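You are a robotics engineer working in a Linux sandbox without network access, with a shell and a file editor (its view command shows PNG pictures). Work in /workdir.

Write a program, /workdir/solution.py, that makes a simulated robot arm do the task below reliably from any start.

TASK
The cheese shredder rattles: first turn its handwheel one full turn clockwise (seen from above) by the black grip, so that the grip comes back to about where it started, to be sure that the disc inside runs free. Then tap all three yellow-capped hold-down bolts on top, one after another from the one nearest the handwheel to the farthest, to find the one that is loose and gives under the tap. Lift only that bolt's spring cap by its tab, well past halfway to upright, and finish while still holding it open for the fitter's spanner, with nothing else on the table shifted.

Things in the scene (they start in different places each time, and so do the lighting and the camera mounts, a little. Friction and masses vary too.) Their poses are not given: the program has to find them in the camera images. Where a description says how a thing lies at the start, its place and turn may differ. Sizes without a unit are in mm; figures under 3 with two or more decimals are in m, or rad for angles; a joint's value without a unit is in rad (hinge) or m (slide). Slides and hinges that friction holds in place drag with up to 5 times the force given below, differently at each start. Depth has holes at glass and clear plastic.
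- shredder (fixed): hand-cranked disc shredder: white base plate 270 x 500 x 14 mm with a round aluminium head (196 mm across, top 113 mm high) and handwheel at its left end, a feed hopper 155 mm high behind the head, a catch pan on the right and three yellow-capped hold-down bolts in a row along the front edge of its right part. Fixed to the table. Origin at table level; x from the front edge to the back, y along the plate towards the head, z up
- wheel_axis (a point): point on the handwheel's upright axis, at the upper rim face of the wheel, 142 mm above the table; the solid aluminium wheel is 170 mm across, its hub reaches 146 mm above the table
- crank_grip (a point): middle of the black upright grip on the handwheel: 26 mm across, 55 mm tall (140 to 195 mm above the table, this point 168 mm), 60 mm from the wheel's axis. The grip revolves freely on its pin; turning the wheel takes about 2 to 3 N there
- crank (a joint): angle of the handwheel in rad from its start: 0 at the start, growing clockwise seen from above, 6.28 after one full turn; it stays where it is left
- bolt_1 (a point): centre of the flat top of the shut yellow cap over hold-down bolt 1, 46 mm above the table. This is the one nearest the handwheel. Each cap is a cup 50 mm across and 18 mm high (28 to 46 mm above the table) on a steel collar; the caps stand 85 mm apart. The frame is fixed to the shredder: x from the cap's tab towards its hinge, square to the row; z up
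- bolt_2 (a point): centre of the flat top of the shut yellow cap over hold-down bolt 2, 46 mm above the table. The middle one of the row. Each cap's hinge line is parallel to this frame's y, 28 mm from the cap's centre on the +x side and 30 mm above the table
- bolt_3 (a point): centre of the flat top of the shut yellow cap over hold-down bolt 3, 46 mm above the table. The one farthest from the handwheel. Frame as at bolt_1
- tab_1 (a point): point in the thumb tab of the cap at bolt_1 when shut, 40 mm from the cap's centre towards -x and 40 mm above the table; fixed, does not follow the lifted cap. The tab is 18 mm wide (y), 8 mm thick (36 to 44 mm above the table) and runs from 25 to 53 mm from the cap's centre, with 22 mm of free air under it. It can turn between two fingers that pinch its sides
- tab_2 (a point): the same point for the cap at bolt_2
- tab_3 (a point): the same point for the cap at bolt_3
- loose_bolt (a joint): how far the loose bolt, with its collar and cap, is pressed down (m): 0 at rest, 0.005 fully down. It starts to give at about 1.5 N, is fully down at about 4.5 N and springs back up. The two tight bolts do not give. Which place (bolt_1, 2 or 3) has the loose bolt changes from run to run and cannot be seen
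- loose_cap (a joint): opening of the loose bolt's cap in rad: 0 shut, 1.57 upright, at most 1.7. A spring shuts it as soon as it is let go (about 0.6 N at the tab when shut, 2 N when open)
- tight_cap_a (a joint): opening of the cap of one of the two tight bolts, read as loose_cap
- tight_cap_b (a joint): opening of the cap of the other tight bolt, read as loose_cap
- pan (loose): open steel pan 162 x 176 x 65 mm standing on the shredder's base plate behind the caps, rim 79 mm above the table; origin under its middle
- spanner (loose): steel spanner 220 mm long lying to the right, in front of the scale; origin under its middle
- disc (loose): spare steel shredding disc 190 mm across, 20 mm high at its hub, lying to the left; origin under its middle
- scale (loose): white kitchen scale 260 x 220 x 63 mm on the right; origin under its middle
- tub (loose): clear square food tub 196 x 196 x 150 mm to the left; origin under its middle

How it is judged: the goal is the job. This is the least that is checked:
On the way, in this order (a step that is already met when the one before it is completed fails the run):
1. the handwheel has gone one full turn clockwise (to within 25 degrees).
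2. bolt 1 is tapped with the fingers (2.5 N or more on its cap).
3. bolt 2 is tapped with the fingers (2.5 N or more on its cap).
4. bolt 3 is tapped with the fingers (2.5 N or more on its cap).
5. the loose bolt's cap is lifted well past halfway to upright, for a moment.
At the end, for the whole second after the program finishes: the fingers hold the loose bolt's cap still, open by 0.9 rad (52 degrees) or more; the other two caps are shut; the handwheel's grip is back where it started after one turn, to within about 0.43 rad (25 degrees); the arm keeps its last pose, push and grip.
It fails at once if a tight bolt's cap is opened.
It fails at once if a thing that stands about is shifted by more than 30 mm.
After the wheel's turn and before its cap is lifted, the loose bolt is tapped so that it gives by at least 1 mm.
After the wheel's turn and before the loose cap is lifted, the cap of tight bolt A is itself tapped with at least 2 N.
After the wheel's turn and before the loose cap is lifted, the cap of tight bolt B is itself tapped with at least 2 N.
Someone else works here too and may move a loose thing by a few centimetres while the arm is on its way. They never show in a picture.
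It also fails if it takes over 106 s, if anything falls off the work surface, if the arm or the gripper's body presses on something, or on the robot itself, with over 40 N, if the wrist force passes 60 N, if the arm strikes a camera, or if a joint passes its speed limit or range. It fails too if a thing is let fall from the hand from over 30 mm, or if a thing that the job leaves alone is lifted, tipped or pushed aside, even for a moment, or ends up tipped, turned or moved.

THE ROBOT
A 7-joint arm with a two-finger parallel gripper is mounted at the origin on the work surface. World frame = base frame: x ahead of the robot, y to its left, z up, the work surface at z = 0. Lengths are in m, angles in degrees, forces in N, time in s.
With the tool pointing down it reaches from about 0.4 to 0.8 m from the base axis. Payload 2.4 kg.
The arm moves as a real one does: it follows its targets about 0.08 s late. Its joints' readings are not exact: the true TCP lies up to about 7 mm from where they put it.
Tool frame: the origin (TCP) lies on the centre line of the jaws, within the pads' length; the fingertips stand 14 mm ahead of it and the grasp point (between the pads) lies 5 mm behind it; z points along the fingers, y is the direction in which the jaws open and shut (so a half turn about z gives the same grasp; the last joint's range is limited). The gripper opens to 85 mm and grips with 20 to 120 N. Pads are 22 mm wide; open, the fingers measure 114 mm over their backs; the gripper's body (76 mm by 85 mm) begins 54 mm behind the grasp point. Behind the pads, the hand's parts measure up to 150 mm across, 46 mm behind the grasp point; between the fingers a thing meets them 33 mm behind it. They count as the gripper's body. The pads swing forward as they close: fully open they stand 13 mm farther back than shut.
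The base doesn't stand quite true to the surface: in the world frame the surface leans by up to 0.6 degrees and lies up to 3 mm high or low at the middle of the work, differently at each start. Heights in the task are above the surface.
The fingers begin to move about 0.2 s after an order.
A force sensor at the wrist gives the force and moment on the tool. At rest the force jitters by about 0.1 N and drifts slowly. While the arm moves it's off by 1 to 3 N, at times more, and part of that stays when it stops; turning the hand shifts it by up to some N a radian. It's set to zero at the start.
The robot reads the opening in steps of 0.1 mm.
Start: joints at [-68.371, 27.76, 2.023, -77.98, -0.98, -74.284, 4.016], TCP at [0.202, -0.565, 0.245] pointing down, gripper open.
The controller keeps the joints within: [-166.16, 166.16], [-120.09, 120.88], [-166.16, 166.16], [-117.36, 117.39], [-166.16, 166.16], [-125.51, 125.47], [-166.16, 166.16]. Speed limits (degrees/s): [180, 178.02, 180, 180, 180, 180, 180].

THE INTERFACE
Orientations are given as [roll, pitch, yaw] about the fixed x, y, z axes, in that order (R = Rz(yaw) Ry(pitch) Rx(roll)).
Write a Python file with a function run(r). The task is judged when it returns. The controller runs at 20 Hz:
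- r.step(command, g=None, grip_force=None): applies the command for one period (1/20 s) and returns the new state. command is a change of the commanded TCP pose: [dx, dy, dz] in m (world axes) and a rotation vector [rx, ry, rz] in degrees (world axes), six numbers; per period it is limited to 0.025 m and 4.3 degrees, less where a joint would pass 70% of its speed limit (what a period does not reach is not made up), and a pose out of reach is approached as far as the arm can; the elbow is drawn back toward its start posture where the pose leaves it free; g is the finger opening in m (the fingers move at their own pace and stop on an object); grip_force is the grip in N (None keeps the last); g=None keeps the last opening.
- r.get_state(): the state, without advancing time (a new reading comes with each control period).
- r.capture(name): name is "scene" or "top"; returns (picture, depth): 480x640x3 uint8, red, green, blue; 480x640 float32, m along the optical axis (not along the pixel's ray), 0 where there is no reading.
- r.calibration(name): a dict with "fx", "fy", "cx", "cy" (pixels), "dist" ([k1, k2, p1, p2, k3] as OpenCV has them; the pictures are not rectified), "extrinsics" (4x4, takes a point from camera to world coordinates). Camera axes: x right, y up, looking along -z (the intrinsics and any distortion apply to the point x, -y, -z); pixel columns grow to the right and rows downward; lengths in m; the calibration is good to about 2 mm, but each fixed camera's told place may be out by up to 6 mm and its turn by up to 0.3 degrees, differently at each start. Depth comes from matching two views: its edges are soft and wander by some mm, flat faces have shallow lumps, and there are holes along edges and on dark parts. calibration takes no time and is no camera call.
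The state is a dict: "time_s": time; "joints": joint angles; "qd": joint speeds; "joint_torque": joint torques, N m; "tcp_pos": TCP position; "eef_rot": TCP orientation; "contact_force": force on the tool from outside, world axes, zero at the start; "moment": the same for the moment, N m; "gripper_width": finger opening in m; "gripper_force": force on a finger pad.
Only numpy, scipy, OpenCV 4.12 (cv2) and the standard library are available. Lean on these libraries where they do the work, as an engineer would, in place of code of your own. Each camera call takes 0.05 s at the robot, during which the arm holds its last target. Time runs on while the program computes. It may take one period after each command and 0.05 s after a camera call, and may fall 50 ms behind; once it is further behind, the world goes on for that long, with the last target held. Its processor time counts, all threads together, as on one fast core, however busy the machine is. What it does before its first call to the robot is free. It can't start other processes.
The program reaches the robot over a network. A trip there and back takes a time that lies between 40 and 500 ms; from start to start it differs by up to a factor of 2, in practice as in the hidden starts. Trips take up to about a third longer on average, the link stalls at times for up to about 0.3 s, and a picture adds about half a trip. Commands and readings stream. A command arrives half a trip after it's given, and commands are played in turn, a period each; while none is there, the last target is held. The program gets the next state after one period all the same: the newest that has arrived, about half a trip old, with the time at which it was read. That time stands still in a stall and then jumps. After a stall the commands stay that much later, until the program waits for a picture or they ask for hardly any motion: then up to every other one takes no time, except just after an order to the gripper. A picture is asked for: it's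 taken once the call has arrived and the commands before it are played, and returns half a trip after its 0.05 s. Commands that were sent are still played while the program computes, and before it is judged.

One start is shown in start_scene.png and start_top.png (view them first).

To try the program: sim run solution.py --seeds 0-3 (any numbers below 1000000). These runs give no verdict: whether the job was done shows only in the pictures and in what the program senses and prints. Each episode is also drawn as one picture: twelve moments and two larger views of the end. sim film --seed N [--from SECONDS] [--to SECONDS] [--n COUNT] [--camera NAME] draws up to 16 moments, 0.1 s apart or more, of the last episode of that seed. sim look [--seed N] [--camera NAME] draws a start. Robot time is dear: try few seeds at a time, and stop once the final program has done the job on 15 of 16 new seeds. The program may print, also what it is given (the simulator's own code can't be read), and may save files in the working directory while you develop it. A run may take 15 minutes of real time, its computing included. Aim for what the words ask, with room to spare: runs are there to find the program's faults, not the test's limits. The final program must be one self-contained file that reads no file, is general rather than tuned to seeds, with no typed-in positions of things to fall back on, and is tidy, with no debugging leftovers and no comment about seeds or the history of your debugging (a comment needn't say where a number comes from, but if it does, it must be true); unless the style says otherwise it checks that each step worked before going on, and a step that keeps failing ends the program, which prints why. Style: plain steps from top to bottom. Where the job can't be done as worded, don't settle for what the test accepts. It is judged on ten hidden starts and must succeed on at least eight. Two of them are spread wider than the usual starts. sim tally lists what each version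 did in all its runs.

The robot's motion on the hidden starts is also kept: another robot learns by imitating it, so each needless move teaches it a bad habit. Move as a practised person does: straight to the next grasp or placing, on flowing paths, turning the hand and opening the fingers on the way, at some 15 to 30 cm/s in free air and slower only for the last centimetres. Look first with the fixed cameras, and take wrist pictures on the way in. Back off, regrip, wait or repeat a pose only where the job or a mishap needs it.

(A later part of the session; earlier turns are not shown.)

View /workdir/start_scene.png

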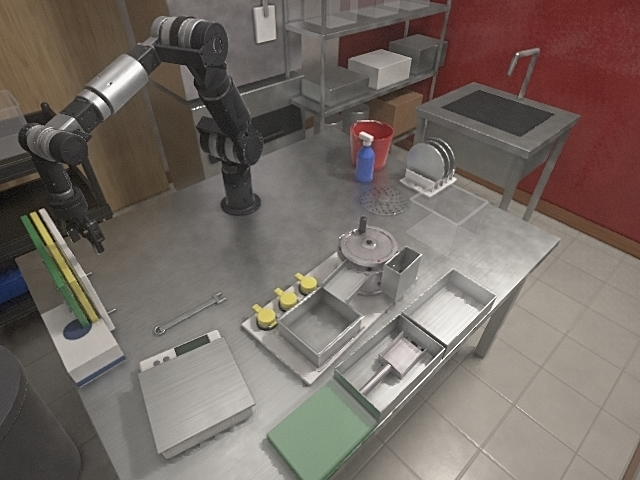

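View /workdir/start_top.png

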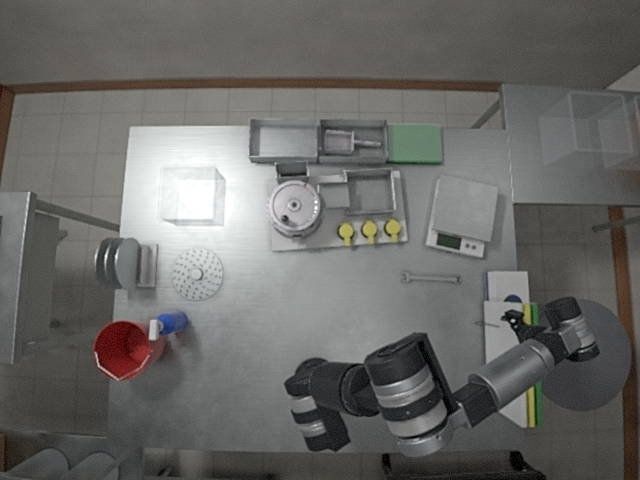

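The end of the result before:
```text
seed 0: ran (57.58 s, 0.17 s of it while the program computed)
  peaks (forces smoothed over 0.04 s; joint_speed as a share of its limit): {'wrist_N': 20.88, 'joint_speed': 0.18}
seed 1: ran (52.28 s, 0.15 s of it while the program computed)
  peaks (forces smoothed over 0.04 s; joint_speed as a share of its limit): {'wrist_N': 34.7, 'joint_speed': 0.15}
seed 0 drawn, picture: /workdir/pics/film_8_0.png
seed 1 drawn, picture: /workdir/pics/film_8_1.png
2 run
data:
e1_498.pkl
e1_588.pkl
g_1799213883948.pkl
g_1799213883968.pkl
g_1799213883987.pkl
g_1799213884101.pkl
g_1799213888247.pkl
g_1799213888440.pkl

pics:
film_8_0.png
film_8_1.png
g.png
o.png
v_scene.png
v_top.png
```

View /workdir/pics/film_8_1.png

```bash
cd /workdir; cat > a1.py <<'E'
import pickle,sys,numpy as np
np.set_printoptions(precision=1,suppress=True,linewidth=200)
L,D=pickle.load(open(sys.argv[1],'rb'))
for k,v in D.items(): print(k,np.array(v)*(1e3 if k not in 'gh' else 57.3))
for i,(t,P,s) in enumerate(L):
    n={'go':10,'go2':8,'turn':6,'rel':10}.get(t,4)
    if i%n==0: print(i,t,'%.2f'%s['time_s'],P[:3]*1e3,s['tcp_pos']*1e3,s['contact_force'],'%.1f %.0f'%(s['gripper_width']*1e3,s['gripper_force']))
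E
python3 a1.py data/e1_588.pkl
```

```bash
cd /workdir; python3 a1.py data/e1_498.pkl
```

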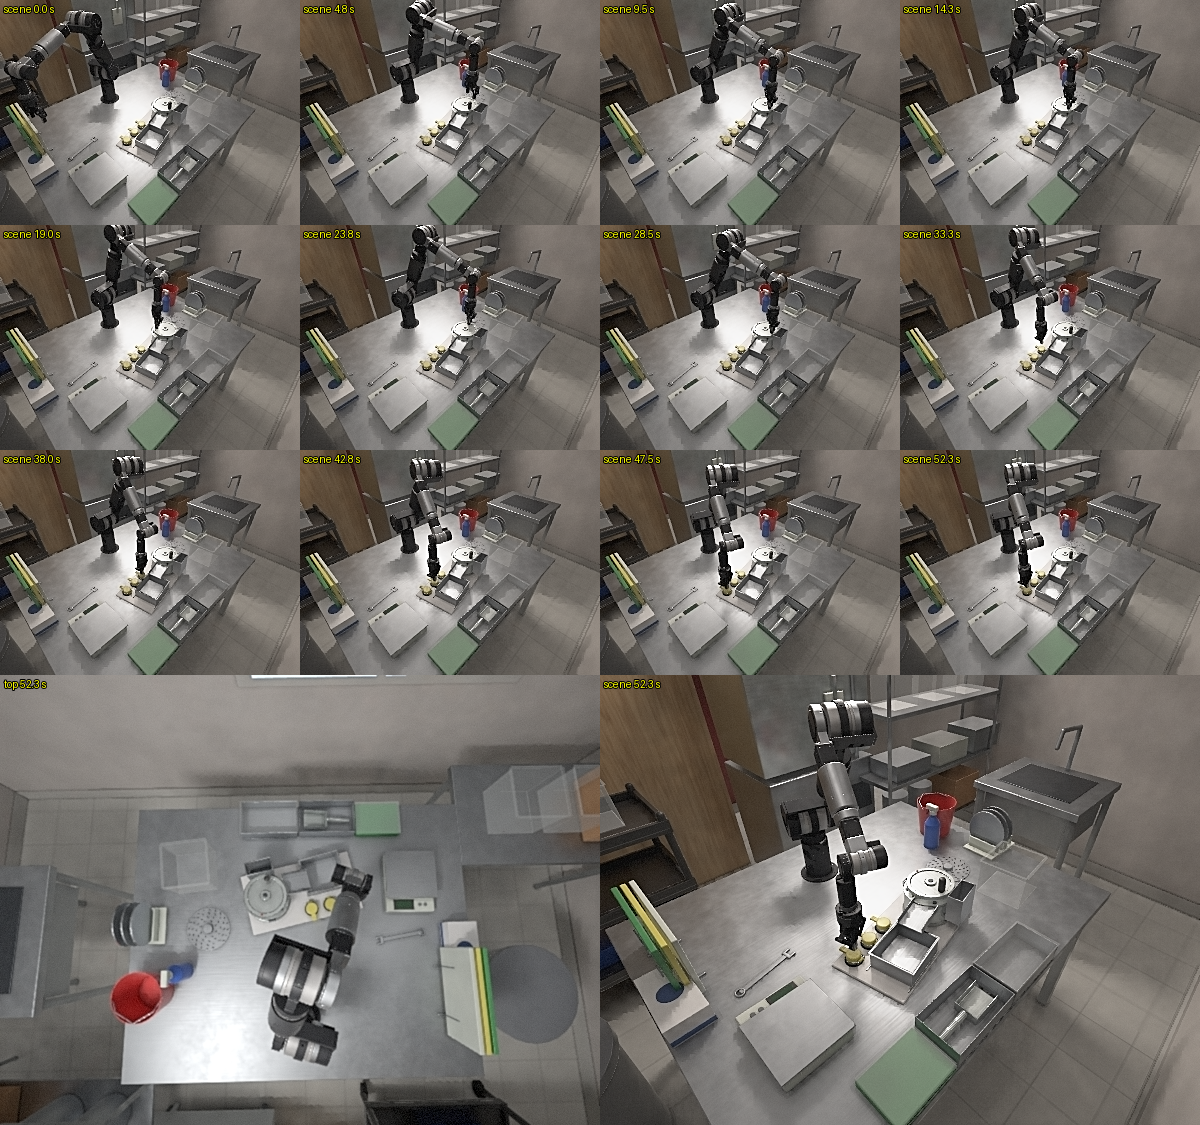

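```text
ax [588.3 185.5]
ax2 [582.7 186.5]
caps [[ 495.4   15. ]
 [ 491.8  -69.9]
 [ 488.1 -154.8]]
h -2.4751643071386455
g 77.00567192724182
z 7.511048640144128
zc [6.1 5.4 4.6]
c [586.3 189.9]
0 go 0.72 [ 202.3 -564.1  244.3] [ 202.2 -564.5  244.3] [-0.  0.  0.] 85.4 0
10 go 1.23 [ 222.6 -522.8  245. ] [ 208.9 -550.6  244.9] [-0.2 -0.1 -0.2] 70.0 0
20 go 1.74 [ 269.8 -426.5  246.6] [ 241.3 -482.9  246.8] [-0.2  0.1  0.1] 70.0 0
30 go 2.20 [ 334.7 -294.2  248.7] [ 293.1 -377.8  248.6] [-1.4 -0.4  0.1] 70.0 0
40 go 2.73 [ 408.  -144.8  251.2] [ 366.3 -228.8  251.1] [-0.1  0.7 -1.2] 70.0 0
50 go 3.23 [480.3   2.6 253.6] [440.8 -75.7 253.7] [-0.5 -0.6 -0.5] 70.0 0
60 go 3.74 [542.5 129.3 255.6] [510.7  66.4 256. ] [-1.4 -0.6 -0.2] 70.0 0
70 go 4.23 [585.  216.1 257. ] [564.  174.9 257.6] [-1.4 -0.8  0.3] 70.0 0
80 go 4.73 [599.  244.5 257. ] [594.4 238.4 258.7] [-1.1 -0.4  0.3] 70.0 0
90 go 5.23 [599.  244.5 216.7] [599.6 243.8 245.7] [-1.3 -0.9  0.2] 70.0 0
100 go 5.73 [599.  244.5 186.5] [598.9 244.  195.7] [-1.  -0.6  0.4] 70.0 0
110 go 6.23 [599.  244.5 186.5] [598.7 244.  187.4] [-1.5 -0.4  0.1] 70.0 0
120 close 6.72 [599.  244.5 186.5] [599.  244.1 187.4] [-1.5 -0.4 -0. ] 70.0 0
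124 close 6.94 [599.  244.5 186.5] [599.  244.1 187.5] [-1.5 -0.3 -0. ] 70.0 0
128 close 7.13 [599.  244.5 186.5] [599.1 244.1 187.5] [-1.5 -0.3 -0.2] 64.2 0
132 close 7.34 [599.  244.5 186.5] [599.1 244.1 187.5] [-1.4 -0.4 -0. ] 47.3 0
136 close 7.52 [599.  244.5 186.5] [599.1 244.1 187.5] [-1.4 -0.4 -0. ] 45.2 0
140 close 7.72 [599.  244.5 186.5] [599.1 244.1 187.5] [-1.5 -0.4  0. ] 42.8 0
144 close 7.94 [599.  244.5 186.5] [599.1 244.1 187.5] [-1.4 -0.2 -0. ] 40.1 0
148 close 8.14 [599.  244.5 186.5] [599.1 244.1 187.5] [-1.4 -0.3  0.1] 37.8 0
152 close 8.32 [599.  244.5 186.5] [599.1 244.2 187.5] [-1.4 -0.5  0. ] 35.7 0
156 close 8.54 [599.  244.5 186.5] [599.1 244.2 187.5] [-1.4 -0.3  0. ] 33.0 0
160 close 8.72 [599.  244.5 186.5] [599.1 244.6 187.6] [-1.3  1.   0.4] 30.9 1
164 close 8.92 [599.  244.7 186.5] [599.  245.7 187.7] [-1.1  3.8  1. ] 28.5 2
168 close 9.14 [599.1 245.  186.5] [599.1 246.8 187.9] [-0.6  6.9  2.5] 25.8 4
172 close 9.33 [599.2 245.3 186.5] [599.2 246.9 188. ] [-2.2  5.2  3.2] 25.1 21
176 close 9.54 [599.2 245.6 186.5] [599.2 247.  188. ] [-2.6  4.4  3.5] 25.1 21
180 close 9.74 [599.3 245.9 186.5] [599.2 247.  188. ] [-3.1  4.3  3.8] 25.1 21
184 close 9.93 [599.3 246.1 186.5] [599.3 247.  188. ] [-3.1  4.2  4.2] 25.1 21
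188 close 10.13 [599.4 246.3 186.5] [599.3 247.  188. ] [-3.4  4.   4.6] 25.1 21
192 wig 10.33 [599.5 246.6 186.5] [599.3 247.  187.9] [-3.8  3.9  5. ] 25.1 21
196 wig 10.54 [599.6 247.1 186.5] [599.3 247.  187.9] [-4.1  3.8  5.5] 25.1 21
200 wig 10.72 [599.7 247.7 186.5] [599.3 247.1 187.9] [-4.5  3.   5.6] 25.1 21
204 wig 10.92 [599.8 247.8 186.5] [599.3 247.1 187.9] [-5.   2.1  6.1] 25.1 21
208 wig 11.12 [599.8 247.8 186.5] [599.4 247.1 187.9] [-5.5  1.5  6.3] 25.1 21
212 wig 11.33 [599.8 247.8 186.5] [599.4 247.1 187.9] [-5.6  1.6  6.2] 25.1 21
216 wig 11.53 [599.7 247.7 186.5] [599.4 247.1 187.9] [-5.6  1.6  6.3] 25.1 21
220 wig 11.74 [599.6 247.  186.5] [599.3 247.1 187.9] [-5.4  1.8  6.1] 25.1 21
224 wig 11.94 [599.4 246.2 186.5] [599.3 247.1 187.9] [-3.4  3.4  5.2] 25.1 21
228 wig 12.12 [599.2 245.4 186.5] [599.3 247.  187.9] [-4.   4.1  5.4] 25.1 21
232 wig 12.32 [599.1 244.9 186.5] [599.3 247.  187.9] [-4.8  5.1  5.8] 25.1 21
236 wig 12.53 [599.1 244.9 186.5] [599.3 247.  187.9] [-4.5  6.1  7.9] 25.1 21
240 wig 12.74 [599.1 244.9 186.5] [599.3 247.  187.9] [-4.1  6.1  7.1] 25.1 21
244 wig 12.94 [599.1 244.9 186.5] [599.3 247.  187.9] [-3.7  6.2  6.4] 25.1 21
248 wig 13.14 [599.2 245.3 186.5] [599.3 247.  187.9] [-3.3  6.3  5.8] 25.1 21
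252 wig 13.33 [599.3 246.  186.5] [599.2 247.  187.9] [-2.8  6.   4.7] 25.1 21
256 wig 13.54 [599.4 246.4 186.5] [599.2 247.  187.9] [-1.8  5.4  3.8] 25.1 21
258 turn 13.62 [600.7 246.2 186.5] [599.3 247.  187.9] [-3.1  4.6  4.6] 25.1 21
264 turn 13.93 [607.9 244.2 186.5] [599.6 247.1 187.9] [-10.5   3.8   8.1] 25.1 21
270 turn 14.24 [614.8 241.2 186.5] [606.6 245.4 187.8] [-9.5  4.4  7.7] 25.1 21
276 turn 14.53 [621.2 237.3 186.5] [613.3 243.  187.8] [-8.6  5.4  7.4] 25.1 21
282 turn 14.84 [627.1 232.7 186.5] [620.  239.5 187.8] [-8.   6.5  6.5] 25.1 21
288 turn 15.12 [632.4 227.3 186.5] [625.7 235.6 187.8] [-7.1  7.5  6.1] 25.1 21
294 turn 15.43 [637.  221.4 186.5] [631.3 230.8 187.7] [-5.2  8.4  5.3] 25.1 21
300 turn 15.72 [640.9 215.  186.5] [636.1 225.5 187.7] [-3.7  9.2  4.6] 25.1 21
306 turn 16.03 [644.  208.2 186.5] [640.7 218.9 187.7] [-1.9  9.6  3.5] 25.1 21
312 turn 16.34 [646.3 201.1 186.5] [644.2 212.  187.7] [0.1 9.8 2.3] 25.1 21
318 turn 16.61 [647.7 193.8 186.5] [646.4 206.1 187.7] [ 2.7 10.1  0.6] 25.1 21
324 turn 16.92 [648.2 186.4 186.5] [648.3 199.6 187.6] [-0.   8.9  3.8] 25.1 21
330 turn 17.22 [647.6 178.9 186.5] [649.2 192.6 187.5] [1.6 8.9 3.9] 25.1 21
336 turn 17.54 [646.  171.6 186.5] [649.2 183.6 187.5] [3.1 8.3 2.7] 25.1 21
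342 turn 17.84 [643.6 164.6 186.5] [648.1 175.8 187.5] [4.5 7.8 2.2] 25.1 21
348 turn 18.14 [640.3 157.8 186.5] [646.  168.2 187.5] [4.9 6.7 1.6] 25.1 21
354 turn 18.38 [636.2 151.6 186.5] [643.7 162.5 187.5] [5.8 6.3 1.6] 25.1 21
360 turn 18.73 [631.3 145.9 186.5] [639.2 154.6 187.4] [6.  5.4 0.8] 25.1 21
366 turn 19.03 [625.7 141.  186.5] [634.3 148.3 187.4] [6.4 4.6 0.4] 25.1 21
372 turn 19.33 [619.5 136.8 186.5] [628.9 142.9 187.4] [ 6.4  3.8 -0.4] 25.1 20
378 turn 19.62 [612.8 133.4 186.5] [623.1 138.5 187.4] [ 7.1  3.5 -0.2] 25.1 20
384 turn 19.94 [605.7 131.  186.5] [615.9 134.3 187.4] [ 6.8  2.9 -0.4] 25.1 20
390 turn 20.23 [598.3 129.6 186.5] [609.1 131.4 187.4] [ 6.3  4.  -0.5] 25.1 20
396 turn 20.53 [590.7 129.2 186.5] [601.9 129.4 187.4] [ 7.1  3.1 -0.7] 25.1 20
402 turn 20.84 [583.2 129.8 186.5] [594.3 128.4 187.4] [ 7.4  1.9 -1. ] 25.1 20
408 turn 21.13 [575.8 131.4 186.5] [587.1 128.3 187.5] [ 7.7  1.  -1.4] 25.1 20
414 turn 21.44 [568.6 133.8 186.5] [579.5 129.1 187.5] [ 7.5 -0.4 -1.4] 25.1 20
420 turn 21.73 [561.8 137.1 186.5] [572.5 130.8 187.5] [ 7.6 -1.7 -1.5] 25.1 20
426 turn 22.04 [555.5 141.2 186.5] [565.5 133.4 187.5] [ 7.  -3.3 -1. ] 25.1 20
432 turn 22.15 [549.7 146.1 186.5] [563.1 134.5 187.6] [ 6.8 -3.8 -1.3] 25.1 20
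438 turn 22.64 [544.5 151.6 186.5] [555.5 139.  187.6] [ 5.7 -5.6 -0.2] 25.1 21
444 turn 22.94 [540.  157.6 186.5] [549.6 143.7 187.6] [ 4.5 -6.7  0.7] 25.1 21
450 turn 23.23 [536.3 164.1 186.5] [544.8 148.7 187.6] [ 2.9 -7.9  1.7] 25.1 21
456 turn 23.53 [533.4 171.  186.5] [540.2 154.6 187.6] [ 1.6 -8.9  2.7] 25.1 21
462 turn 23.81 [531.2 178.1 186.5] [536.7 160.4 187.6] [ -0.6 -10.1   4.7] 25.1 21
468 turn 24.06 [529.8 185.4 186.5] [534.2 166.  187.7] [ -3.6 -10.8   6.2] 25.1 21
474 turn 24.44 [529.3 192.8 186.5] [531.4 174.2 187.7] [ -2.3 -10.1   7.7] 25.1 21
480 turn 24.74 [530.  200.2 186.5] [530.2 180.5 187.8] [-3.5 -9.9  4.7] 25.1 21
486 turn 25.04 [531.5 207.5 186.5] [529.8 187.5 187.8] [-5.4 -9.6  5.9] 25.1 21
492 turn 25.34 [533.9 214.5 186.5] [530.2 195.5 187.8] [-7.9 -8.7  7.7] 25.1 21
498 turn 25.63 [537.  221.2 186.5] [531.6 203.1 187.8] [-8.7 -8.   8.6] 25.1 22
504 turn 25.78 [541.  227.4 186.5] [532.8 207.  187.8] [-8.9 -7.1  9. ] 25.1 22
510 turn 26.23 [545.7 233.1 186.5] [537.4 217.6 187.8] [-9.7 -6.3  9.3] 25.1 22
516 turn 26.52 [551.2 238.1 186.5] [541.6 224.1 187.8] [-9.8 -5.1  9.3] 25.1 21
522 turn 26.83 [557.4 242.4 186.5] [546.7 230.1 187.9] [-10.5  -4.6   9.4] 25.1 21
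528 turn 27.13 [564.  245.8 186.5] [552.5 235.2 187.9] [-10.   -3.9   9.4] 25.1 21
534 turn 27.43 [571.1 248.3 186.5] [558.5 239.6 187.9] [-9.4 -4.7  9. ] 25.1 21
540 turn 27.73 [578.5 249.7 186.5] [565.4 243.1 187.9] [-9.5 -4.7  8.8] 25.1 21
546 turn 28.03 [586.  250.1 186.5] [572.4 245.7 187.9] [-9.7 -3.5  9.2] 25.1 21
552 turn 28.32 [593.6 249.5 186.5] [579.5 247.3 187.9] [-10.2  -2.4   9.1] 25.1 21
560 rel 28.74 [599.8 248.3 186.5] [589.7 248.1 187.8] [-10.7  -0.7   8.9] 25.1 21
570 rel 29.23 [599.8 248.3 186.5] [598.6 247.3 187.6] [-2.7 -1.4 -0.4] 29.7 0
580 rel 29.72 [599.8 248.3 193.6] [599.8 247.7 187.1] [-1.5 -0.4 -0.1] 60.0 0
590 rel 30.15 [599.8 248.3 245.6] [599.9 248.  210.7] [-2.  -0.5  0.2] 60.0 0
592 go2 30.32 [599.6 247.9 246.5] [600.3 248.2 233.4] [-1.6 -0.5  0.9] 60.0 0
600 go2 30.71 [586.4 218.7 246.5] [600.2 248.1 247.9] [-1.9 -0.2  0.1] 60.0 0
608 go2 31.14 [559.6 159.2 246.5] [585.9 217.4 247.6] [-1.7 -0.1  0.4] 13.0 0
616 go2 31.54 [529.   91.5 246.5] [558.9 157.4 247.9] [-1.1 -0.3  0.8] 0.0 0
624 go2 31.82 [504.6  37.5 246.5] [537.6 110.3 248. ] [-0.7 -0.   0.2] 0.0 0
632 go2 32.34 [496.2  18.9 245.7] [504.   35.8 248.1] [-1.4 -1.  -0.3] 0.0 0
640 go2 32.71 [496.2  18.9 195.8] [496.4  18.4 247.3] [-1.6 -0.5  0.4] 0.0 0
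648 go2 33.14 [496.2  18.9 119.1] [496.3  17.8 195.5] [-0.7 -0.1 -0.2] 0.0 0
656 go2 33.52 [496.2  18.9  85.9] [495.6  17.8 121.5] [-2.1 -0.5  0.3] 0.0 0
664 go2 33.93 [496.2  18.9  75.5] [496.1  18.3  86.5] [-1.7 -0.7  0.3] 0.0 0
672 go2 34.34 [496.2  18.9  75.2] [496.1  18.4  76.2] [-1.4 -0.5 -0. ] 0.0 0
680 tap0 34.73 [496.2  18.9  74.6] [496.1  18.6  75.8] [-1.5 -0.7  0.2] 0.0 0
684 tap0 34.93 [496.2  18.9  73.8] [496.3  18.7  75.8] [-1.4 -0.4  0.1] 0.0 0
688 tap0 35.12 [496.2  18.9  73. ] [496.5  18.4  75.3] [-1.3 -0.7  0.1] 0.0 0
692 tap0 35.33 [496.2  18.9  72.2] [496.7  18.6  74.4] [-1.6 -0.6  0.3] 0.0 0
696 tap0 35.54 [496.2  18.9  71.4] [496.4  18.6  73.4] [-1.6 -0.8  0.2] 0.0 0
700 tap0 35.73 [496.2  18.9  70.6] [496.3  18.5  72.6] [-1.6 -0.6  0.3] 0.0 0
704 tap0 35.93 [496.2  18.9  69.8] [496.3  18.5  71.8] [-1.8 -0.6  0.3] 0.0 0
708 tap0 36.14 [496.2  18.9  69. ] [496.3  18.5  71. ] [-1.7 -0.5  0.3] 0.0 0
712 tap0 36.33 [496.2  18.9  68.2] [496.3  18.5  70.2] [-1.6 -0.6  0.2] 0.0 0
716 tap0 36.52 [496.2  18.9  67.4] [496.3  18.5  69.4] [-1.5 -0.6  0.2] 0.0 0
720 tap0 36.74 [496.2  18.9  66.6] [496.3  18.5  68.6] [-1.8 -0.5  0.1] 0.0 0
724 tap0 36.92 [496.2  18.9  65.8] [496.3  18.5  67.8] [-1.5 -0.4  0.2] 0.0 0
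728 tap0 37.14 [496.2  18.9  65. ] [496.3  18.5  67. ] [-1.6 -0.6  0.4] 0.0 0
732 tap0 37.33 [496.2  18.9  64.2] [496.3  18.5  66.2] [-1.6 -0.6  0.3] 0.0 0
736 tap0 37.53 [496.2  18.9  63.4] [496.3  18.5  65.4] [-1.6 -0.7  0.2] 0.0 0
740 tap0 37.73 [496.2  18.9  62.6] [496.3  18.5  64.6] [-1.6 -0.6  0.3] 0.0 0
744 tap0 37.92 [496.2  18.9  61.8] [496.3  18.5  63.9] [-1.7 -0.6  0.3] 0.0 0
748 tap0 38.12 [496.2  18.9  61. ] [496.3  18.5  63.1] [-1.7 -0.6  0.2] 0.0 0
752 tap0 38.34 [496.2  18.9  60.2] [496.3  18.5  62.2] [-1.5 -0.7  0.3] 0.0 0
756 tap0 38.54 [496.2  18.9  59.4] [496.3  18.5  61.6] [-2.5 -0.2  5.1] 0.0 2
760 tap0 38.73 [496.2  18.9  59. ] [496.2  18.5  61.4] [-4.8  0.4 12. ] 0.0 6
764 tap0 38.93 [496.2  18.9  59. ] [496.2  18.5  61.3] [-6.3  0.7 17.4] 0.0 9
768 tap0 39.12 [496.2  18.9  59. ] [496.2  18.5  61.3] [-6.3  0.7 17.1] 0.0 8
772 tap0 39.34 [496.2  18.9  61. ] [496.2  18.5  61.3] [-6.1  0.6 16.9] 0.0 8
776 tap0 39.54 [496.2  18.9  72.6] [496.2  18.5  61.4] [-5.   0.4 14.2] 0.0 7
780 tap0 39.73 [496.2  18.9  84.1] [494.4  18.5  67.8] [-1.7 -0.9  0.1] 0.0 0
784 go2 39.93 [496.2  17.2  86.1] [496.2  18.7  82.6] [-1.4 -0.6  0.5] 0.0 0
792 go2 40.34 [494.8 -13.1  85.9] [496.6  10.   87.6] [-1.5 -0.3  0.2] 0.0 0
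800 go2 40.71 [493.1 -52.8  85.5] [494.5 -26.1  87.2] [-1.3 -1.2  0.5] 0.0 0
808 go2 41.14 [492.6 -66.   84.2] [492.7 -63.1  86.2] [-1.8 -0.5  0.1] 0.0 0
816 go2 41.53 [492.6 -66.   74.4] [493.6 -67.   82. ] [-1.5 -0.7  0.4] 0.0 0
824 go2 41.93 [492.6 -66.   74.4] [492.6 -66.5  75.1] [-1.6 -0.6  0.3] 0.0 0
832 tap1 42.33 [492.6 -66.   73.6] [492.4 -66.3  74.9] [-1.5 -0.6  0.2] 0.0 0
836 tap1 42.52 [492.6 -66.   72.8] [492.6 -66.2  74.7] [-1.6 -0.7  0.2] 0.0 0
840 tap1 42.70 [492.6 -66.   72. ] [492.8 -66.3  74.6] [-1.5 -0.6  0.2] 0.0 0
844 tap1 42.94 [492.6 -66.   71.2] [492.9 -66.4  73.8] [-1.7 -0.5  0. ] 0.0 0
848 tap1 43.14 [492.6 -66.   70.4] [492.7 -66.4  72.5] [-1.6 -0.4  0.2] 0.0 0
852 tap1 43.34 [492.6 -66.   69.6] [492.6 -66.4  71.6] [-1.7 -0.5  0.2] 0.0 0
856 tap1 43.52 [492.6 -66.   68.8] [492.6 -66.4  70.9] [-1.7 -0.5  0.3] 0.0 0
860 tap1 43.73 [492.6 -66.   68. ] [492.6 -66.4  70. ] [-1.7 -0.4  0.2] 0.0 0
864 tap1 43.88 [492.6 -66.   67.2] [492.6 -66.4  69.4] [-1.6 -0.7  0.2] 0.0 0
868 tap1 44.13 [492.6 -66.   66.4] [492.6 -66.4  68.5] [-1.7 -0.6  0.2] 0.0 0
872 tap1 44.32 [492.6 -66.   65.6] [492.6 -66.4  67.9] [-1.7 -0.5  0.2] 0.0 0
876 tap1 44.54 [492.6 -66.   64.8] [492.6 -66.4  67. ] [-1.6 -0.6  0.1] 0.0 0
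880 tap1 44.73 [492.6 -66.   64. ] [492.6 -66.4  66.2] [-1.7 -0.6  0.1] 0.0 0
884 tap1 44.92 [492.6 -66.   63.2] [492.6 -66.4  65.5] [-1.7 -0.4  0.2] 0.0 0
888 tap1 45.12 [492.6 -66.   62.4] [492.6 -66.4  64.6] [-1.7 -0.7  0.2] 0.0 0
892 tap1 45.32 [492.6 -66.   61.6] [492.6 -66.4  63.9] [-1.7 -0.5  0. ] 0.0 0
896 tap1 45.54 [492.6 -66.   60.8] [492.6 -66.4  63. ] [-1.7 -0.8  0. ] 0.0 0
900 tap1 45.73 [492.6 -66.   60. ] [492.6 -66.4  62.2] [-1.7 -0.6  0.2] 0.0 0
904 tap1 45.92 [492.6 -66.   59.2] [492.6 -66.4  61.6] [-1.8 -0.5  0.2] 0.0 0
908 tap1 46.12 [492.6 -66.   58.4] [492.6 -66.4  61.1] [-3.3  0.1  6.3] 0.0 3
912 tap1 46.33 [492.6 -66.   58.2] [492.6 -66.4  60.9] [-5.5  0.9 13.6] 0.0 7
916 tap1 46.54 [492.6 -66.   58.2] [492.6 -66.4  60.8] [-7.3  1.6 19.5] 0.0 10
920 tap1 46.72 [492.6 -66.   58.2] [492.6 -66.4  60.8] [-7.7  1.5 19.9] 0.0 10
924 tap1 46.93 [492.6 -66.   62.4] [492.6 -66.4  60.8] [-7.8  1.5 20. ] 0.0 10
928 tap1 47.14 [492.6 -66.   75.2] [492.6 -66.4  61.1] [-2.7  0.2  4.4] 0.0 2
932 tap1 47.32 [492.6 -66.   84.9] [490.8 -66.2  68.2] [-1.4 -0.5 -0.2] 0.0 0
936 go2 47.52 [492.4 -69.7  85.4] [492.8 -66.3  83.1] [-1.6 -0.5 -0.1] 0.0 0
944 go2 47.93 [ 490.9 -103.2   85.1] [492.5 -77.6  86.8] [-1.   0.1  0.2] 0.0 0
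952 go2 48.33 [ 489.3 -141.4   84.7] [ 490.4 -117.2   85.9] [-1.4 -0.6  0.3] 0.0 0
960 go2 48.73 [ 488.9 -151.    82.3] [ 488.9 -149.6   85.6] [-1.5 -1.1 -0.1] 0.0 0
968 go2 49.12 [ 488.9 -151.    73.6] [ 489.7 -151.5   80. ] [-1.4 -0.3  0.4] 0.0 0
976 go2 49.52 [ 488.9 -151.    73.6] [ 489.  -151.1   74.3] [-1.6 -0.6  0.3] 0.0 0
980 tap2 49.73 [ 488.9 -151.    73.4] [ 488.7 -151.2   74.1] [-1.6 -0.6  0.2] 0.0 0
984 tap2 49.94 [ 488.9 -151.    72.6] [ 488.8 -151.3   74.2] [-1.6 -0.5  0.2] 0.0 0
988 tap2 50.14 [ 488.9 -151.    71.8] [ 489.  -151.3   74. ] [-1.6 -0.5  0.3] 0.0 0
992 tap2 50.30 [ 488.9 -151.    71. ] [ 489.2 -151.4   73.8] [-1.5 -0.6  0.1] 0.0 0
996 tap2 50.53 [ 488.9 -151.    70.2] [ 489.1 -151.4   72.7] [-1.8 -0.4 -0. ] 0.0 0
1000 tap2 50.73 [ 488.9 -151.    69.4] [ 489.  -151.3   71.6] [-1.7 -0.5  0.3] 0.0 0
1004 tap2 50.93 [ 488.9 -151.    68.6] [ 489.  -151.3   70.7] [-1.8 -0.5  0.1] 0.0 0
1008 tap2 51.14 [ 488.9 -151.    67.8] [ 489.  -151.4   70.1] [-1.9 -0.5  0.2] 0.0 0
1012 tap2 51.33 [ 488.9 -151.    67. ] [ 488.9 -151.3   69.3] [-1.5 -0.5  0.2] 0.0 0
1016 tap2 51.53 [ 488.9 -151.    66.2] [ 489.  -151.3   68.5] [-1.7 -0.5  0.2] 0.0 0
1020 tap2 51.72 [ 488.9 -151.    65.4] [ 489.  -151.3   67.8] [-1.6 -0.6  0.3] 0.0 0
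1024 tap2 51.92 [ 488.9 -151.    64.6] [ 489.  -151.3   67. ] [-1.7 -0.6  0.1] 0.0 0
1028 tap2 52.12 [ 488.9 -151.    63.8] [ 489.  -151.3   66.1] [-1.7 -0.6  0.1] 0.0 0
1032 tap2 52.33 [ 488.9 -151.    63. ] [ 489.  -151.3   65.3] [-1.7 -0.6  0.1] 0.0 0
1036 tap2 52.52 [ 488.9 -151.    62.2] [ 489.  -151.3   64.5] [-1.7 -0.8  0.2] 0.0 0
1040 tap2 52.73 [ 488.9 -151.    61.4] [ 489.  -151.3   63.7] [-1.6 -0.6  0.1] 0.0 0
1044 tap2 52.93 [ 488.9 -151.    60.6] [ 489.  -151.3   62.9] [-1.7 -0.7  0.2] 0.0 0
1048 tap2 53.13 [ 488.9 -151.    59.8] [ 489.  -151.3   62.1] [-1.6 -0.5  0.3] 0.0 0
1052 tap2 53.34 [ 488.9 -151.    59. ] [ 489.  -151.3   61.3] [-1.6 -0.4  0.2] 0.0 0
1056 tap2 53.52 [ 488.9 -151.    58.2] [ 488.9 -151.3   60.6] [-1.9 -0.4  1.8] 0.0 1
1060 tap2 53.73 [ 488.9 -151.    57.4] [ 489.  -151.3   59.9] [-2.2 -0.3  2.2] 0.0 1
1064 tap2 53.92 [ 488.9 -151.    56.6] [ 488.9 -151.3   59. ] [-2.2 -0.2  2.8] 0.0 1
1068 tap2 54.14 [ 488.9 -151.    55.8] [ 488.9 -151.3   58.1] [-2.3 -0.3  3.3] 0.0 2
1072 tap2 54.32 [ 488.9 -151.    55. ] [ 488.9 -151.3   57.4] [-2.5  0.   3.8] 0.0 2
1076 tap2 54.54 [ 488.9 -151.    54.2] [ 488.9 -151.3   56.5] [-2.6  0.2  4.3] 0.0 2
1080 tap2 54.74 [ 488.9 -151.    53.4] [ 488.9 -151.3   55.7] [-2.8  0.3  4.8] 0.0 2
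1084 tap2 54.93 [ 488.9 -151.    52.8] [ 488.9 -151.3   55.4] [-4.1  1.2 10.7] 0.0 5
1088 tap2 55.14 [ 488.9 -151.    52.8] [ 488.9 -151.4   55.2] [-6.   2.1 17.1] 0.0 8
1092 tap2 55.31 [ 488.9 -151.    52.8] [ 489.  -151.4   55.1] [-6.5  2.5 18.9] 0.0 9
1096 tap2 55.54 [ 488.9 -151.    53.5] [ 489.  -151.4   55.1] [-6.8  2.5 19.1] 0.0 10
1100 tap2 55.72 [ 488.9 -151.    64.8] [ 489.  -151.4   55.1] [-7.   2.7 19.4] 0.0 10
1104 tap2 55.92 [ 488.9 -151.    79.7] [ 488.8 -151.3   58.3] [ 1.5 -0.7  2. ] 0.0 1
```

```text
ax [498.8 145.7]
ax2 [503.8 136.4]
caps [[ 457.8  -46.8]
 [ 477.3 -129.5]
 [ 496.9 -212.2]]
h 13.301537009064658
g 342.02519219632075
z -2.551633515008428
zc [-3.1 -3.7 -4.2]
c [502.9 142. ]
0 go 0.62 [ 202.4 -564.5  244.6] [ 202.3 -564.8  244.6] [ 0.1  0.1 -0.1] 85.4 0
10 go 1.13 [ 220.6 -529.4  244.8] [ 209.  -551.   245.1] [-0.5 -0.  -0.2] 70.0 0
20 go 1.64 [ 263.  -447.6  245.1] [ 242.9 -486.3  245.8] [-0.6  1.2 -0.5] 70.0 0
30 go 2.14 [ 321.2 -335.2  245.6] [ 295.4 -384.8  246.4] [ 0.5  1.9 -0.3] 70.0 0
40 go 2.64 [ 387.  -208.3  246.1] [ 358.5 -262.5  247.1] [1.  1.2 0.5] 70.0 0
50 go 3.14 [451.9 -83.  246.6] [ 423.  -136.1  247.4] [0.  1.2 0.3] 70.0 0
60 go 3.63 [507.6  24.6 247. ] [482.9 -20.5 248. ] [ 0.3  1.9 -1. ] 70.0 0
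70 go 4.13 [545.9  98.3 247.3] [530.4  70.6 248.4] [-0.1  2.4  0.2] 70.0 0
80 go 4.63 [558.4 122.5 246.9] [556.2 119.1 248. ] [0.2 2.2 0. ] 70.0 0
90 go 5.12 [558.4 122.5 206.6] [558.8 122.2 231.9] [-0.4  1.7  0.4] 70.0 0
100 go 5.64 [558.4 122.5 176.4] [558.1 122.4 182. ] [-0.2  2.1 -0.4] 70.0 0
110 go 6.12 [558.4 122.5 176.4] [558.1 122.4 177.1] [-0.5  2.1 -0. ] 70.0 0
120 close 6.62 [558.4 122.5 176.4] [558.3 122.4 177.1] [-0.7  2.2  0.1] 70.0 0
124 close 6.84 [558.4 122.5 176.4] [558.4 122.4 177.1] [-0.8  2.  -0. ] 70.0 0
128 close 7.04 [558.4 122.5 176.4] [558.4 122.4 177.1] [-0.7  2.1 -0. ] 57.0 0
132 close 7.24 [558.4 122.5 176.4] [558.4 122.5 177.1] [-0.6  2.  -0.1] 47.0 0
136 close 7.43 [558.4 122.5 176.4] [558.4 122.5 177.1] [-0.6  2.1  0.1] 44.6 0
140 close 7.64 [558.4 122.5 176.4] [558.5 122.5 177.1] [-0.7  2.   0.1] 42.2 0
144 close 7.84 [558.4 122.5 176.4] [558.5 122.5 177.1] [-0.7  2.1  0.1] 39.8 0
148 close 8.04 [558.4 122.5 176.4] [558.4 122.4 177.1] [-0.7  1.9  0.1] 37.4 0
152 close 8.23 [558.4 122.5 176.4] [558.3 122.4 177.1] [-0.6  2.1 -0. ] 35.0 0
156 close 8.43 [558.4 122.5 176.4] [558.3 122.4 177.1] [-0.6  2.1  0. ] 32.7 0
160 close 8.62 [558.4 122.5 176.4] [558.3 122.4 177.1] [-0.7  2.   0.1] 30.3 0
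164 close 8.84 [558.4 122.5 176.4] [558.3 122.4 177.1] [-0.6  2.   0.2] 27.8 0
168 close 9.04 [558.5 122.4 176.4] [558.7 122.1 177.3] [1.4 1.3 0.2] 25.7 11
172 close 9.24 [558.6 122.4 176.4] [558.7 122.1 177.3] [1.1 1.  1.4] 25.3 20
176 close 9.42 [558.7 122.4 176.4] [558.7 122.2 177.3] [1.  0.8 2.3] 25.3 20
180 close 9.63 [558.8 122.3 176.4] [558.8 122.2 177.3] [0.8 0.6 3.1] 25.3 20
184 close 9.84 [558.9 122.3 176.4] [558.8 122.2 177.2] [0.2 0.4 4.2] 25.3 20
188 close 10.04 [559.  122.3 176.4] [558.8 122.2 177.2] [-0.3  0.2  5.1] 25.3 20
192 wig 10.23 [559.2 122.2 176.4] [558.8 122.2 177.2] [-0.7  0.3  5.5] 25.3 20
196 wig 10.43 [559.7 122.  176.4] [558.8 122.2 177.2] [-1.   0.5  5.8] 25.3 20
200 wig 10.64 [560.3 121.9 176.4] [558.9 122.2 177.2] [-2.7  0.7  6.7] 25.3 20
204 wig 10.84 [560.4 121.8 176.4] [558.9 122.2 177.2] [-4.3  1.1  7.8] 25.3 20
208 wig 11.04 [560.4 121.8 176.4] [559.  122.2 177.2] [-4.7  1.1  8. ] 25.3 20
212 wig 11.24 [560.4 121.8 176.4] [559.  122.2 177.2] [-4.7  1.2  7.9] 25.3 20
216 wig 11.44 [560.2 121.9 176.4] [559.  122.2 177.2] [-4.7  1.   8.1] 25.3 20
220 wig 11.64 [559.6 122.1 176.4] [558.9 122.2 177.2] [-3.1  1.1  6.8] 25.3 20
224 wig 11.82 [558.8 122.3 176.4] [558.9 122.2 177.2] [-2.2  0.5  4.3] 25.3 20
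228 wig 12.04 [558.  122.6 176.4] [558.9 122.2 177.1] [-3.1  0.   9.7] 25.3 21
232 wig 12.24 [557.6 122.7 176.4] [558.8 122.2 177.2] [-1.1 -0.4  8.1] 25.3 20
236 wig 12.44 [557.6 122.7 176.4] [558.8 122.2 177.2] [ 0.1 -0.6  7.3] 25.3 20
240 wig 12.64 [557.6 122.7 176.4] [558.7 122.2 177.2] [ 0.5 -0.5  5.9] 25.3 20
244 wig 12.82 [557.6 122.7 176.4] [558.7 122.2 177.2] [ 1.2 -0.5  4.7] 25.3 20
248 wig 13.03 [558.  122.6 176.4] [558.7 122.2 177.2] [ 2.6 -0.9  5.5] 25.3 20
252 wig 13.22 [558.6 122.4 176.4] [558.6 122.2 177.2] [ 3.7 -0.8  4.4] 25.3 20
256 wig 13.43 [559.  122.3 176.4] [558.6 122.2 177.2] [ 4.1 -0.4  3.1] 25.3 20
258 turn 13.54 [558.6 121.1 176.4] [558.7 122.2 177.2] [ 2.2 -0.3  4.6] 25.3 20
264 turn 13.84 [556.  114.  176.4] [558.7 122.  177.2] [3.2 4.4 6.6] 25.3 20
270 turn 14.13 [552.6 107.4 176.4] [557.4 119.1 177.2] [8.  8.8 3.6] 25.3 20
276 turn 14.44 [548.5 101.2 176.4] [553.9 111.9 177.3] [7.8 8.2 3.5] 25.3 20
282 turn 14.74 [543.5  95.6 176.4] [549.6 105.5 177.3] [8.  7.3 4.3] 25.3 20
288 turn 15.04 [537.9  90.7 176.4] [544.5  99.7 177.4] [8.2 6.7 4.2] 25.3 20
294 turn 15.33 [531.6  86.6 176.4] [539.   94.8 177.4] [8.3 6.1 4.2] 25.3 20
300 turn 15.64 [524.8  83.4 176.4] [532.5  90.4 177.5] [8.1 5.7 4.4] 25.3 20
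306 turn 15.94 [517.6  81.2 176.4] [526.5  87.2 177.6] [7.9 6.9 5.5] 25.3 20
312 turn 16.23 [510.1  80.1 176.4] [519.6  84.7 177.6] [8.1 6.3 5.2] 25.3 20
318 turn 16.54 [502.6  79.9 176.4] [512.1  83.  177.7] [8.5 4.6 5.2] 25.3 20
324 turn 16.84 [495.1  80.6 176.4] [504.7  82.2 177.8] [9.2 3.3 5. ] 25.3 21
330 turn 17.13 [487.7  82.3 176.4] [497.5  82.4 177.9] [8.9 2.  5.6] 25.3 21
336 turn 17.43 [480.6  84.8 176.4] [490.1  83.5 178. ] [8.8 0.3 6. ] 25.3 21
342 turn 17.74 [473.9  88.2 176.4] [482.8  85.5 178. ] [ 8.4 -0.8  6.7] 25.3 21
348 turn 18.04 [467.6  92.4 176.4] [475.9  88.4 178.1] [ 7.8 -2.7  7.7] 25.3 21
354 turn 18.34 [461.9  97.3 176.4] [469.4  92.1 178.1] [ 6.9 -4.3  9.3] 25.3 21
360 turn 18.64 [456.8 102.8 176.4] [463.4  96.6 178.2] [ 5.6 -5.9 10.9] 25.3 21
366 turn 18.94 [452.3 108.9 176.4] [458.  101.9 178.2] [ 4.1 -7.  12.4] 25.3 21
372 turn 19.23 [448.7 115.5 176.4] [453.4 107.7 178.2] [ 3.  -7.7 13.9] 25.3 21
378 turn 19.54 [445.9 122.4 176.4] [449.3 114.3 178.3] [ 1.  -8.4 15.6] 25.3 21
384 turn 19.84 [443.9 129.7 176.4] [446.3 121.  178.3] [-1.3 -8.8 18. ] 25.3 21
390 turn 20.13 [442.7 137.  176.4] [444.1 127.7 178.3] [-2.3 -8.1 19. ] 25.3 21
396 turn 20.44 [442.8 144.6 176.4] [442.7 134.5 178.3] [ 0.7 -7.3 14.9] 25.3 21
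402 turn 20.74 [443.8 152.  176.4] [442.3 141.8 178.3] [-3.3 -7.7 18.2] 25.3 21
408 turn 21.03 [445.6 159.3 176.4] [442.7 149.  178.2] [-5.5 -7.  19.6] 25.3 21
414 turn 21.34 [448.2 166.3 176.4] [444.1 156.7 178.2] [-7.4 -6.  20.5] 25.3 21
420 turn 21.64 [451.6 173.  176.4] [446.4 164.  178.2] [-8.6 -4.9 21.1] 25.3 21
426 turn 21.94 [455.8 179.2 176.4] [449.7 171.  178.1] [-9.6 -3.9 20.8] 25.3 21
432 turn 22.24 [460.7 184.8 176.4] [453.8 177.5 178.1] [-9.8 -2.6 20.6] 25.3 21
438 turn 22.52 [466.4 189.7 176.4] [458.5 183.1 178. ] [-10.2  -2.1  20.1] 25.3 21
444 turn 22.82 [472.6 193.8 176.4] [464.1 188.4 177.9] [-10.   -1.1  19.3] 25.3 21
450 turn 23.13 [479.4 197.1 176.4] [470.4 193.1 177.9] [-9.4 -1.9 17.7] 25.3 21
456 turn 23.44 [486.6 199.2 176.4] [477.2 196.7 177.8] [-8.9 -2.4 17.3] 25.3 21
462 turn 23.73 [494.1 200.4 176.4] [484.  199.3 177.7] [-9.7 -1.1 16.8] 25.3 21
468 turn 24.03 [501.6 200.7 176.4] [491.2 201.1 177.6] [-9.6  0.3 16.4] 25.3 21
474 turn 24.33 [509.1 200.  176.4] [498.6 202.  177.6] [-9.8  0.9 16. ] 25.3 21
480 turn 24.62 [516.5 198.4 176.4] [505.8 202.  177.5] [-10.1   3.   14.9] 25.3 21
486 turn 24.94 [523.6 196.  176.4] [513.5 201.  177.4] [-9.6  4.4 14.1] 25.3 21
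492 turn 25.23 [530.4 192.7 176.4] [520.4 199.2 177.4] [-9.3  5.6 13.7] 25.3 21
498 turn 25.54 [536.7 188.6 176.4] [527.4 196.5 177.3] [-8.6  6.8 12.2] 25.3 21
504 turn 25.84 [542.4 183.8 176.4] [533.8 193.  177.3] [-7.5  8.4 11.8] 25.3 21
510 turn 26.13 [547.5 178.3 176.4] [539.6 188.9 177.2] [-6.9  9.3 10.5] 25.3 21
516 turn 26.43 [552.  172.3 176.4] [544.8 184.1 177.2] [-5.5 10.4  9.5] 25.3 20
522 turn 26.73 [555.7 165.8 176.4] [549.8 178.4 177.2] [-4.1 11.3  8.6] 25.3 20
528 turn 27.03 [558.5 158.9 176.4] [553.9 172.2 177.1] [-1.9 12.1  7.3] 25.3 20
534 turn 27.33 [560.6 151.7 176.4] [556.8 166.3 177.1] [ 0.3 12.7  5.7] 25.3 20
540 turn 27.64 [561.9 144.4 176.4] [559.5 159.  177.2] [ 3.  12.8  3.2] 25.3 20
546 turn 27.93 [562.2 137.  176.4] [561.3 152.1 177.1] [-0.6 11.7  6. ] 25.3 20
552 turn 28.24 [561.3 129.6 176.4] [562.  144.9 177.1] [ 2.1 11.6  7.3] 25.3 20
560 rel 28.63 [560.  123.5 176.4] [561.7 135.5 177.1] [ 4.9 10.7  5.6] 25.3 20
570 rel 29.14 [560.  123.5 176.4] [559.  125.1 175.8] [-0.4  2.1  0.1] 58.3 0
580 rel 29.63 [560.  123.5 183.5] [559.9 122.7 177.2] [-0.3  1.9  0.2] 60.0 0
590 rel 30.12 [560.  123.5 235.6] [560.1 123.5 218.1] [-0.4  2.3  0.1] 60.0 0
592 go2 30.23 [559.8 123.2 236.4] [560.3 123.5 229.1] [-0.5  2.   0.5] 60.0 0
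600 go2 30.62 [547.  101.6 236.4] [556.2 118.2 236.9] [-0.1  2.   0.4] 46.8 0
608 go2 31.04 [520.9  57.8 236.4] [536.1  83.4 237.2] [-0.3  2.1  0. ] 0.0 0
616 go2 31.42 [491.2   7.8 236.4] [509.   37.8 237.4] [-0.1  1.6  1. ] 0.0 0
624 go2 31.83 [467.5 -32.  236.4] [479.4 -12.  237.4] [0.2 1.8 0.3] 0.0 0
632 go2 32.24 [459.4 -45.8 235.6] [461.2 -42.6 237.3] [-0.1  1.   0.2] 0.0 0
640 go2 32.64 [459.4 -45.8 186. ] [459.8 -46.1 222.5] [0.6 1.3 0.2] 0.0 0
648 go2 33.02 [459.4 -45.8 109.7] [459.1 -46.3 154.5] [-0.2  1.9  0.8] 0.0 0
656 go2 33.43 [459.4 -45.8  76.6] [458.5 -46.2  86.5] [ 0.   1.9 -0. ] 0.0 0
664 go2 33.83 [459.4 -45.8  66.2] [459.9 -45.8  73.7] [0.5 1.4 0.2] 0.0 0
672 go2 34.24 [459.4 -45.8  65.9] [459.2 -45.8  66.3] [0.3 1.4 0.3] 0.0 0
680 tap0 34.64 [459.4 -45.8  65.3] [459.2 -45.8  66.3] [0.4 1.4 0.3] 0.0 0
684 tap0 34.84 [459.4 -45.8  64.5] [459.6 -45.8  66.3] [0.3 1.2 0.2] 0.0 0
688 tap0 35.02 [459.4 -45.8  63.7] [459.7 -45.8  65.8] [0.2 1.1 0.3] 0.0 0
692 tap0 35.24 [459.4 -45.8  62.9] [459.4 -45.8  64.5] [0.2 1.4 0.3] 0.0 0
696 tap0 35.44 [459.4 -45.8  62.1] [459.3 -45.8  63.6] [0.4 1.4 0.4] 0.0 0
700 tap0 35.63 [459.4 -45.8  61.3] [459.3 -45.8  62.8] [0.4 1.2 0.2] 0.0 0
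704 tap0 35.84 [459.4 -45.8  60.5] [459.3 -45.8  62. ] [0.3 1.5 0.2] 0.0 0
708 tap0 36.04 [459.4 -45.8  59.7] [459.3 -45.8  61.2] [0.2 1.5 0.3] 0.0 0
712 tap0 36.23 [459.4 -45.8  58.9] [459.3 -45.8  60.5] [0.2 1.4 0.2] 0.0 0
716 tap0 36.44 [459.4 -45.8  58.1] [459.3 -45.8  59.6] [0.1 1.3 0.3] 0.0 0
720 tap0 36.64 [459.4 -45.8  57.3] [459.3 -45.8  58.9] [-0.1  1.5  1.8] 0.0 1
724 tap0 36.84 [459.4 -45.8  56.5] [459.3 -45.8  58.1] [-0.3  1.5  2.2] 0.0 1
728 tap0 37.04 [459.4 -45.8  55.7] [459.3 -45.8  57.3] [-0.4  1.4  2.9] 0.0 1
732 tap0 37.24 [459.4 -45.8  54.9] [459.3 -45.8  56.5] [-0.5  1.5  3.4] 0.0 2
736 tap0 37.44 [459.4 -45.8  54.1] [459.3 -45.8  55.6] [-0.7  1.7  3.9] 0.0 2
740 tap0 37.62 [459.4 -45.8  53.3] [459.3 -45.8  54.9] [-0.8  1.8  4.3] 0.0 2
744 tap0 37.81 [459.4 -45.8  52.5] [459.3 -45.8  54.2] [-1.   1.7  4.8] 0.0 2
748 tap0 38.03 [459.4 -45.8  52.1] [459.3 -45.8  53.6] [-2.6  2.3 11.7] 0.0 6
752 tap0 38.24 [459.4 -45.8  52.1] [459.3 -45.8  53.5] [-3.6  2.7 15.5] 0.0 8
756 tap0 38.44 [459.4 -45.8  52.1] [459.3 -45.8  53.5] [-3.6  2.8 15.6] 0.0 8
760 tap0 38.62 [459.4 -45.8  54. ] [459.2 -45.8  53.5] [-3.6  2.7 15.5] 0.0 8
764 tap0 38.84 [459.4 -45.8  64.5] [459.2 -45.8  53.7] [-1.1  1.8  8.5] 0.0 4
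768 tap0 38.92 [459.4 -45.8  75.1] [459.1 -45.7  55.3] [ 2.1 -0.6  3.1] -0.0 2
776 go2 39.44 [462.4 -58.7  76.8] [459.  -45.7  74.6] [0.1 1.7 0.2] 0.0 0
784 go2 39.84 [471.6 -97.4  76.6] [462.5 -57.5  78.1] [-0.1  1.9  0.3] 0.0 0
792 go2 40.23 [ 478.5 -126.8   76.3] [470.9 -96.9  77.3] [0.5 2.4 0.5] 0.0 0
800 go2 40.64 [ 478.9 -128.5   69.2] [ 478.4 -126.6   76.9] [ 0.4  1.  -0.1] 0.0 0
808 go2 41.03 [ 478.9 -128.5   65.3] [ 479.6 -128.2   70.9] [0.7 1.6 0.4] 0.0 0
816 go2 41.43 [ 478.9 -128.5   65.3] [ 478.7 -128.5   65.4] [0.2 1.5 0.5] 0.0 0
820 tap1 41.63 [ 478.9 -128.5   64.5] [ 478.7 -128.5   65.4] [0.4 1.3 0.3] 0.0 0
824 tap1 41.83 [ 478.9 -128.5   63.7] [ 478.9 -128.5   65.8] [0.2 1.4 0.5] 0.0 0
828 tap1 42.03 [ 478.9 -128.5   62.9] [ 478.9 -128.5   65.4] [0.4 1.5 0.4] 0.0 0
832 tap1 42.24 [ 478.9 -128.5   62.1] [ 479.1 -128.5   64.9] [0.2 1.4 0.4] 0.0 0
836 tap1 42.44 [ 478.9 -128.5   61.3] [ 479.2 -128.5   64.2] [0.2 1.4 0.4] 0.0 0
840 tap1 42.64 [ 478.9 -128.5   60.5] [ 479.  -128.5   63. ] [0.3 1.4 0.3] 0.0 0
844 tap1 42.83 [ 478.9 -128.5   59.7] [ 478.9 -128.5   62.1] [0.3 1.2 0.2] 0.0 0
848 tap1 43.04 [ 478.9 -128.5   58.9] [ 478.9 -128.5   61.2] [0.3 1.3 0.4] 0.0 0
852 tap1 43.23 [ 478.9 -128.5   58.1] [ 478.9 -128.5   60.4] [0.2 1.5 0.3] 0.0 0
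856 tap1 43.43 [ 478.9 -128.5   57.3] [ 478.9 -128.5   59.6] [0.2 1.4 0.4] 0.0 0
860 tap1 43.63 [ 478.9 -128.5   56.5] [ 478.9 -128.5   58.8] [0.2 1.4 1.7] 0.0 1
864 tap1 43.84 [ 478.9 -128.5   55.7] [ 478.8 -128.6   58.6] [-1.9  2.7  9.6] 0.0 5
868 tap1 44.04 [ 478.9 -128.5   55.7] [ 478.8 -128.6   58.4] [-3.9  3.6 16.5] 0.0 8
872 tap1 44.23 [ 478.9 -128.5   55.7] [ 478.8 -128.6   58.3] [-5.5  4.2 22.8] 0.0 11
876 tap1 44.43 [ 478.9 -128.5   55.7] [ 478.7 -128.7   58.2] [-6.7  5.  26.9] 0.0 13
880 tap1 44.64 [ 478.9 -128.5   61.1] [ 478.7 -128.7   58.1] [-7.9  5.7 31. ] 0.0 15
884 tap1 44.84 [ 478.9 -128.5   71. ] [ 478.7 -128.7   58.1] [-8.5  6.  32.3] 0.0 16
888 tap1 45.04 [ 478.9 -128.5   76.3] [ 478.7 -128.5   60. ] [ 0.8  1.4 -0.4] 0.0 0
896 go2 45.42 [ 484.  -149.9   76.2] [ 479.  -128.5   76.7] [0.3 1.2 0.6] 0.0 0
904 go2 45.84 [ 493.4 -189.7   75.9] [ 483.9 -149.3   77.1] [-0.1  1.2  0.3] 0.0 0
912 go2 46.23 [ 498.5 -211.2   75.7] [ 492.9 -188.6   76.5] [0.4 1.7 0.5] 0.0 0
920 go2 46.62 [ 498.5 -211.2   65.9] [ 498.3 -211.2   76.3] [0.2 1.  0.2] 0.0 0
928 go2 47.02 [ 498.5 -211.2   64.7] [ 498.6 -211.    67.2] [-0.   1.4  0.4] 0.0 0
936 tap2 47.42 [ 498.5 -211.2   64.3] [ 498.2 -211.2   64.6] [0.2 1.3 0.3] 0.0 0
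940 tap2 47.64 [ 498.5 -211.2   63.5] [ 498.3 -211.2   65. ] [0.3 1.3 0.3] 0.0 0
944 tap2 47.84 [ 498.5 -211.2   62.7] [ 498.5 -211.2   65. ] [0.4 1.3 0.4] 0.0 0
948 tap2 48.04 [ 498.5 -211.2   61.9] [ 498.6 -211.3   64.6] [0.5 1.5 0.4] 0.0 0
952 tap2 48.23 [ 498.5 -211.2   61.1] [ 498.7 -211.3   64.1] [0.4 1.5 0.5] 0.0 0
956 tap2 48.44 [ 498.5 -211.2   60.3] [ 498.6 -211.3   63. ] [0.2 1.4 0.5] 0.0 0
960 tap2 48.63 [ 498.5 -211.2   59.5] [ 498.5 -211.2   61.9] [0.1 1.3 0.3] 0.0 0
964 tap2 48.84 [ 498.5 -211.2   58.7] [ 498.4 -211.2   61. ] [0.3 1.3 0.5] 0.0 0
968 tap2 49.03 [ 498.5 -211.2   57.9] [ 498.4 -211.2   60.2] [0.2 1.3 0.5] 0.0 0
972 tap2 49.24 [ 498.5 -211.2   57.1] [ 498.4 -211.2   59.4] [0.4 1.3 0.4] 0.0 0
976 tap2 49.43 [ 498.5 -211.2   56.3] [ 498.4 -211.2   58.7] [0.1 1.2 1.8] 0.0 1
980 tap2 49.64 [ 498.5 -211.2   55.5] [ 498.4 -211.3   58.4] [-1.8  2.6  9.1] 0.0 4
984 tap2 49.84 [ 498.5 -211.2   55.5] [ 498.4 -211.3   58.3] [-3.3  3.8 15.2] 0.0 7
988 tap2 50.03 [ 498.5 -211.2   55.5] [ 498.3 -211.4   58.2] [-4.7  4.9 20.8] 0.0 10
992 tap2 50.23 [ 498.5 -211.2   55.5] [ 498.3 -211.4   58. ] [-6.4  5.6 25.7] 0.0 13
996 tap2 50.44 [ 498.5 -211.2   60.8] [ 498.3 -211.4   58. ] [-7.4  6.3 28.4] 0.0 14
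1000 tap2 50.63 [ 498.5 -211.2   70.5] [ 498.5 -211.2   59.5] [0.9 1.3 0.3] 0.0 0
1004 tap2 50.83 [ 498.5 -211.2   75.7] [ 497.3 -210.8   68.4] [0.6 1.5 0.5] 0.0 0
```

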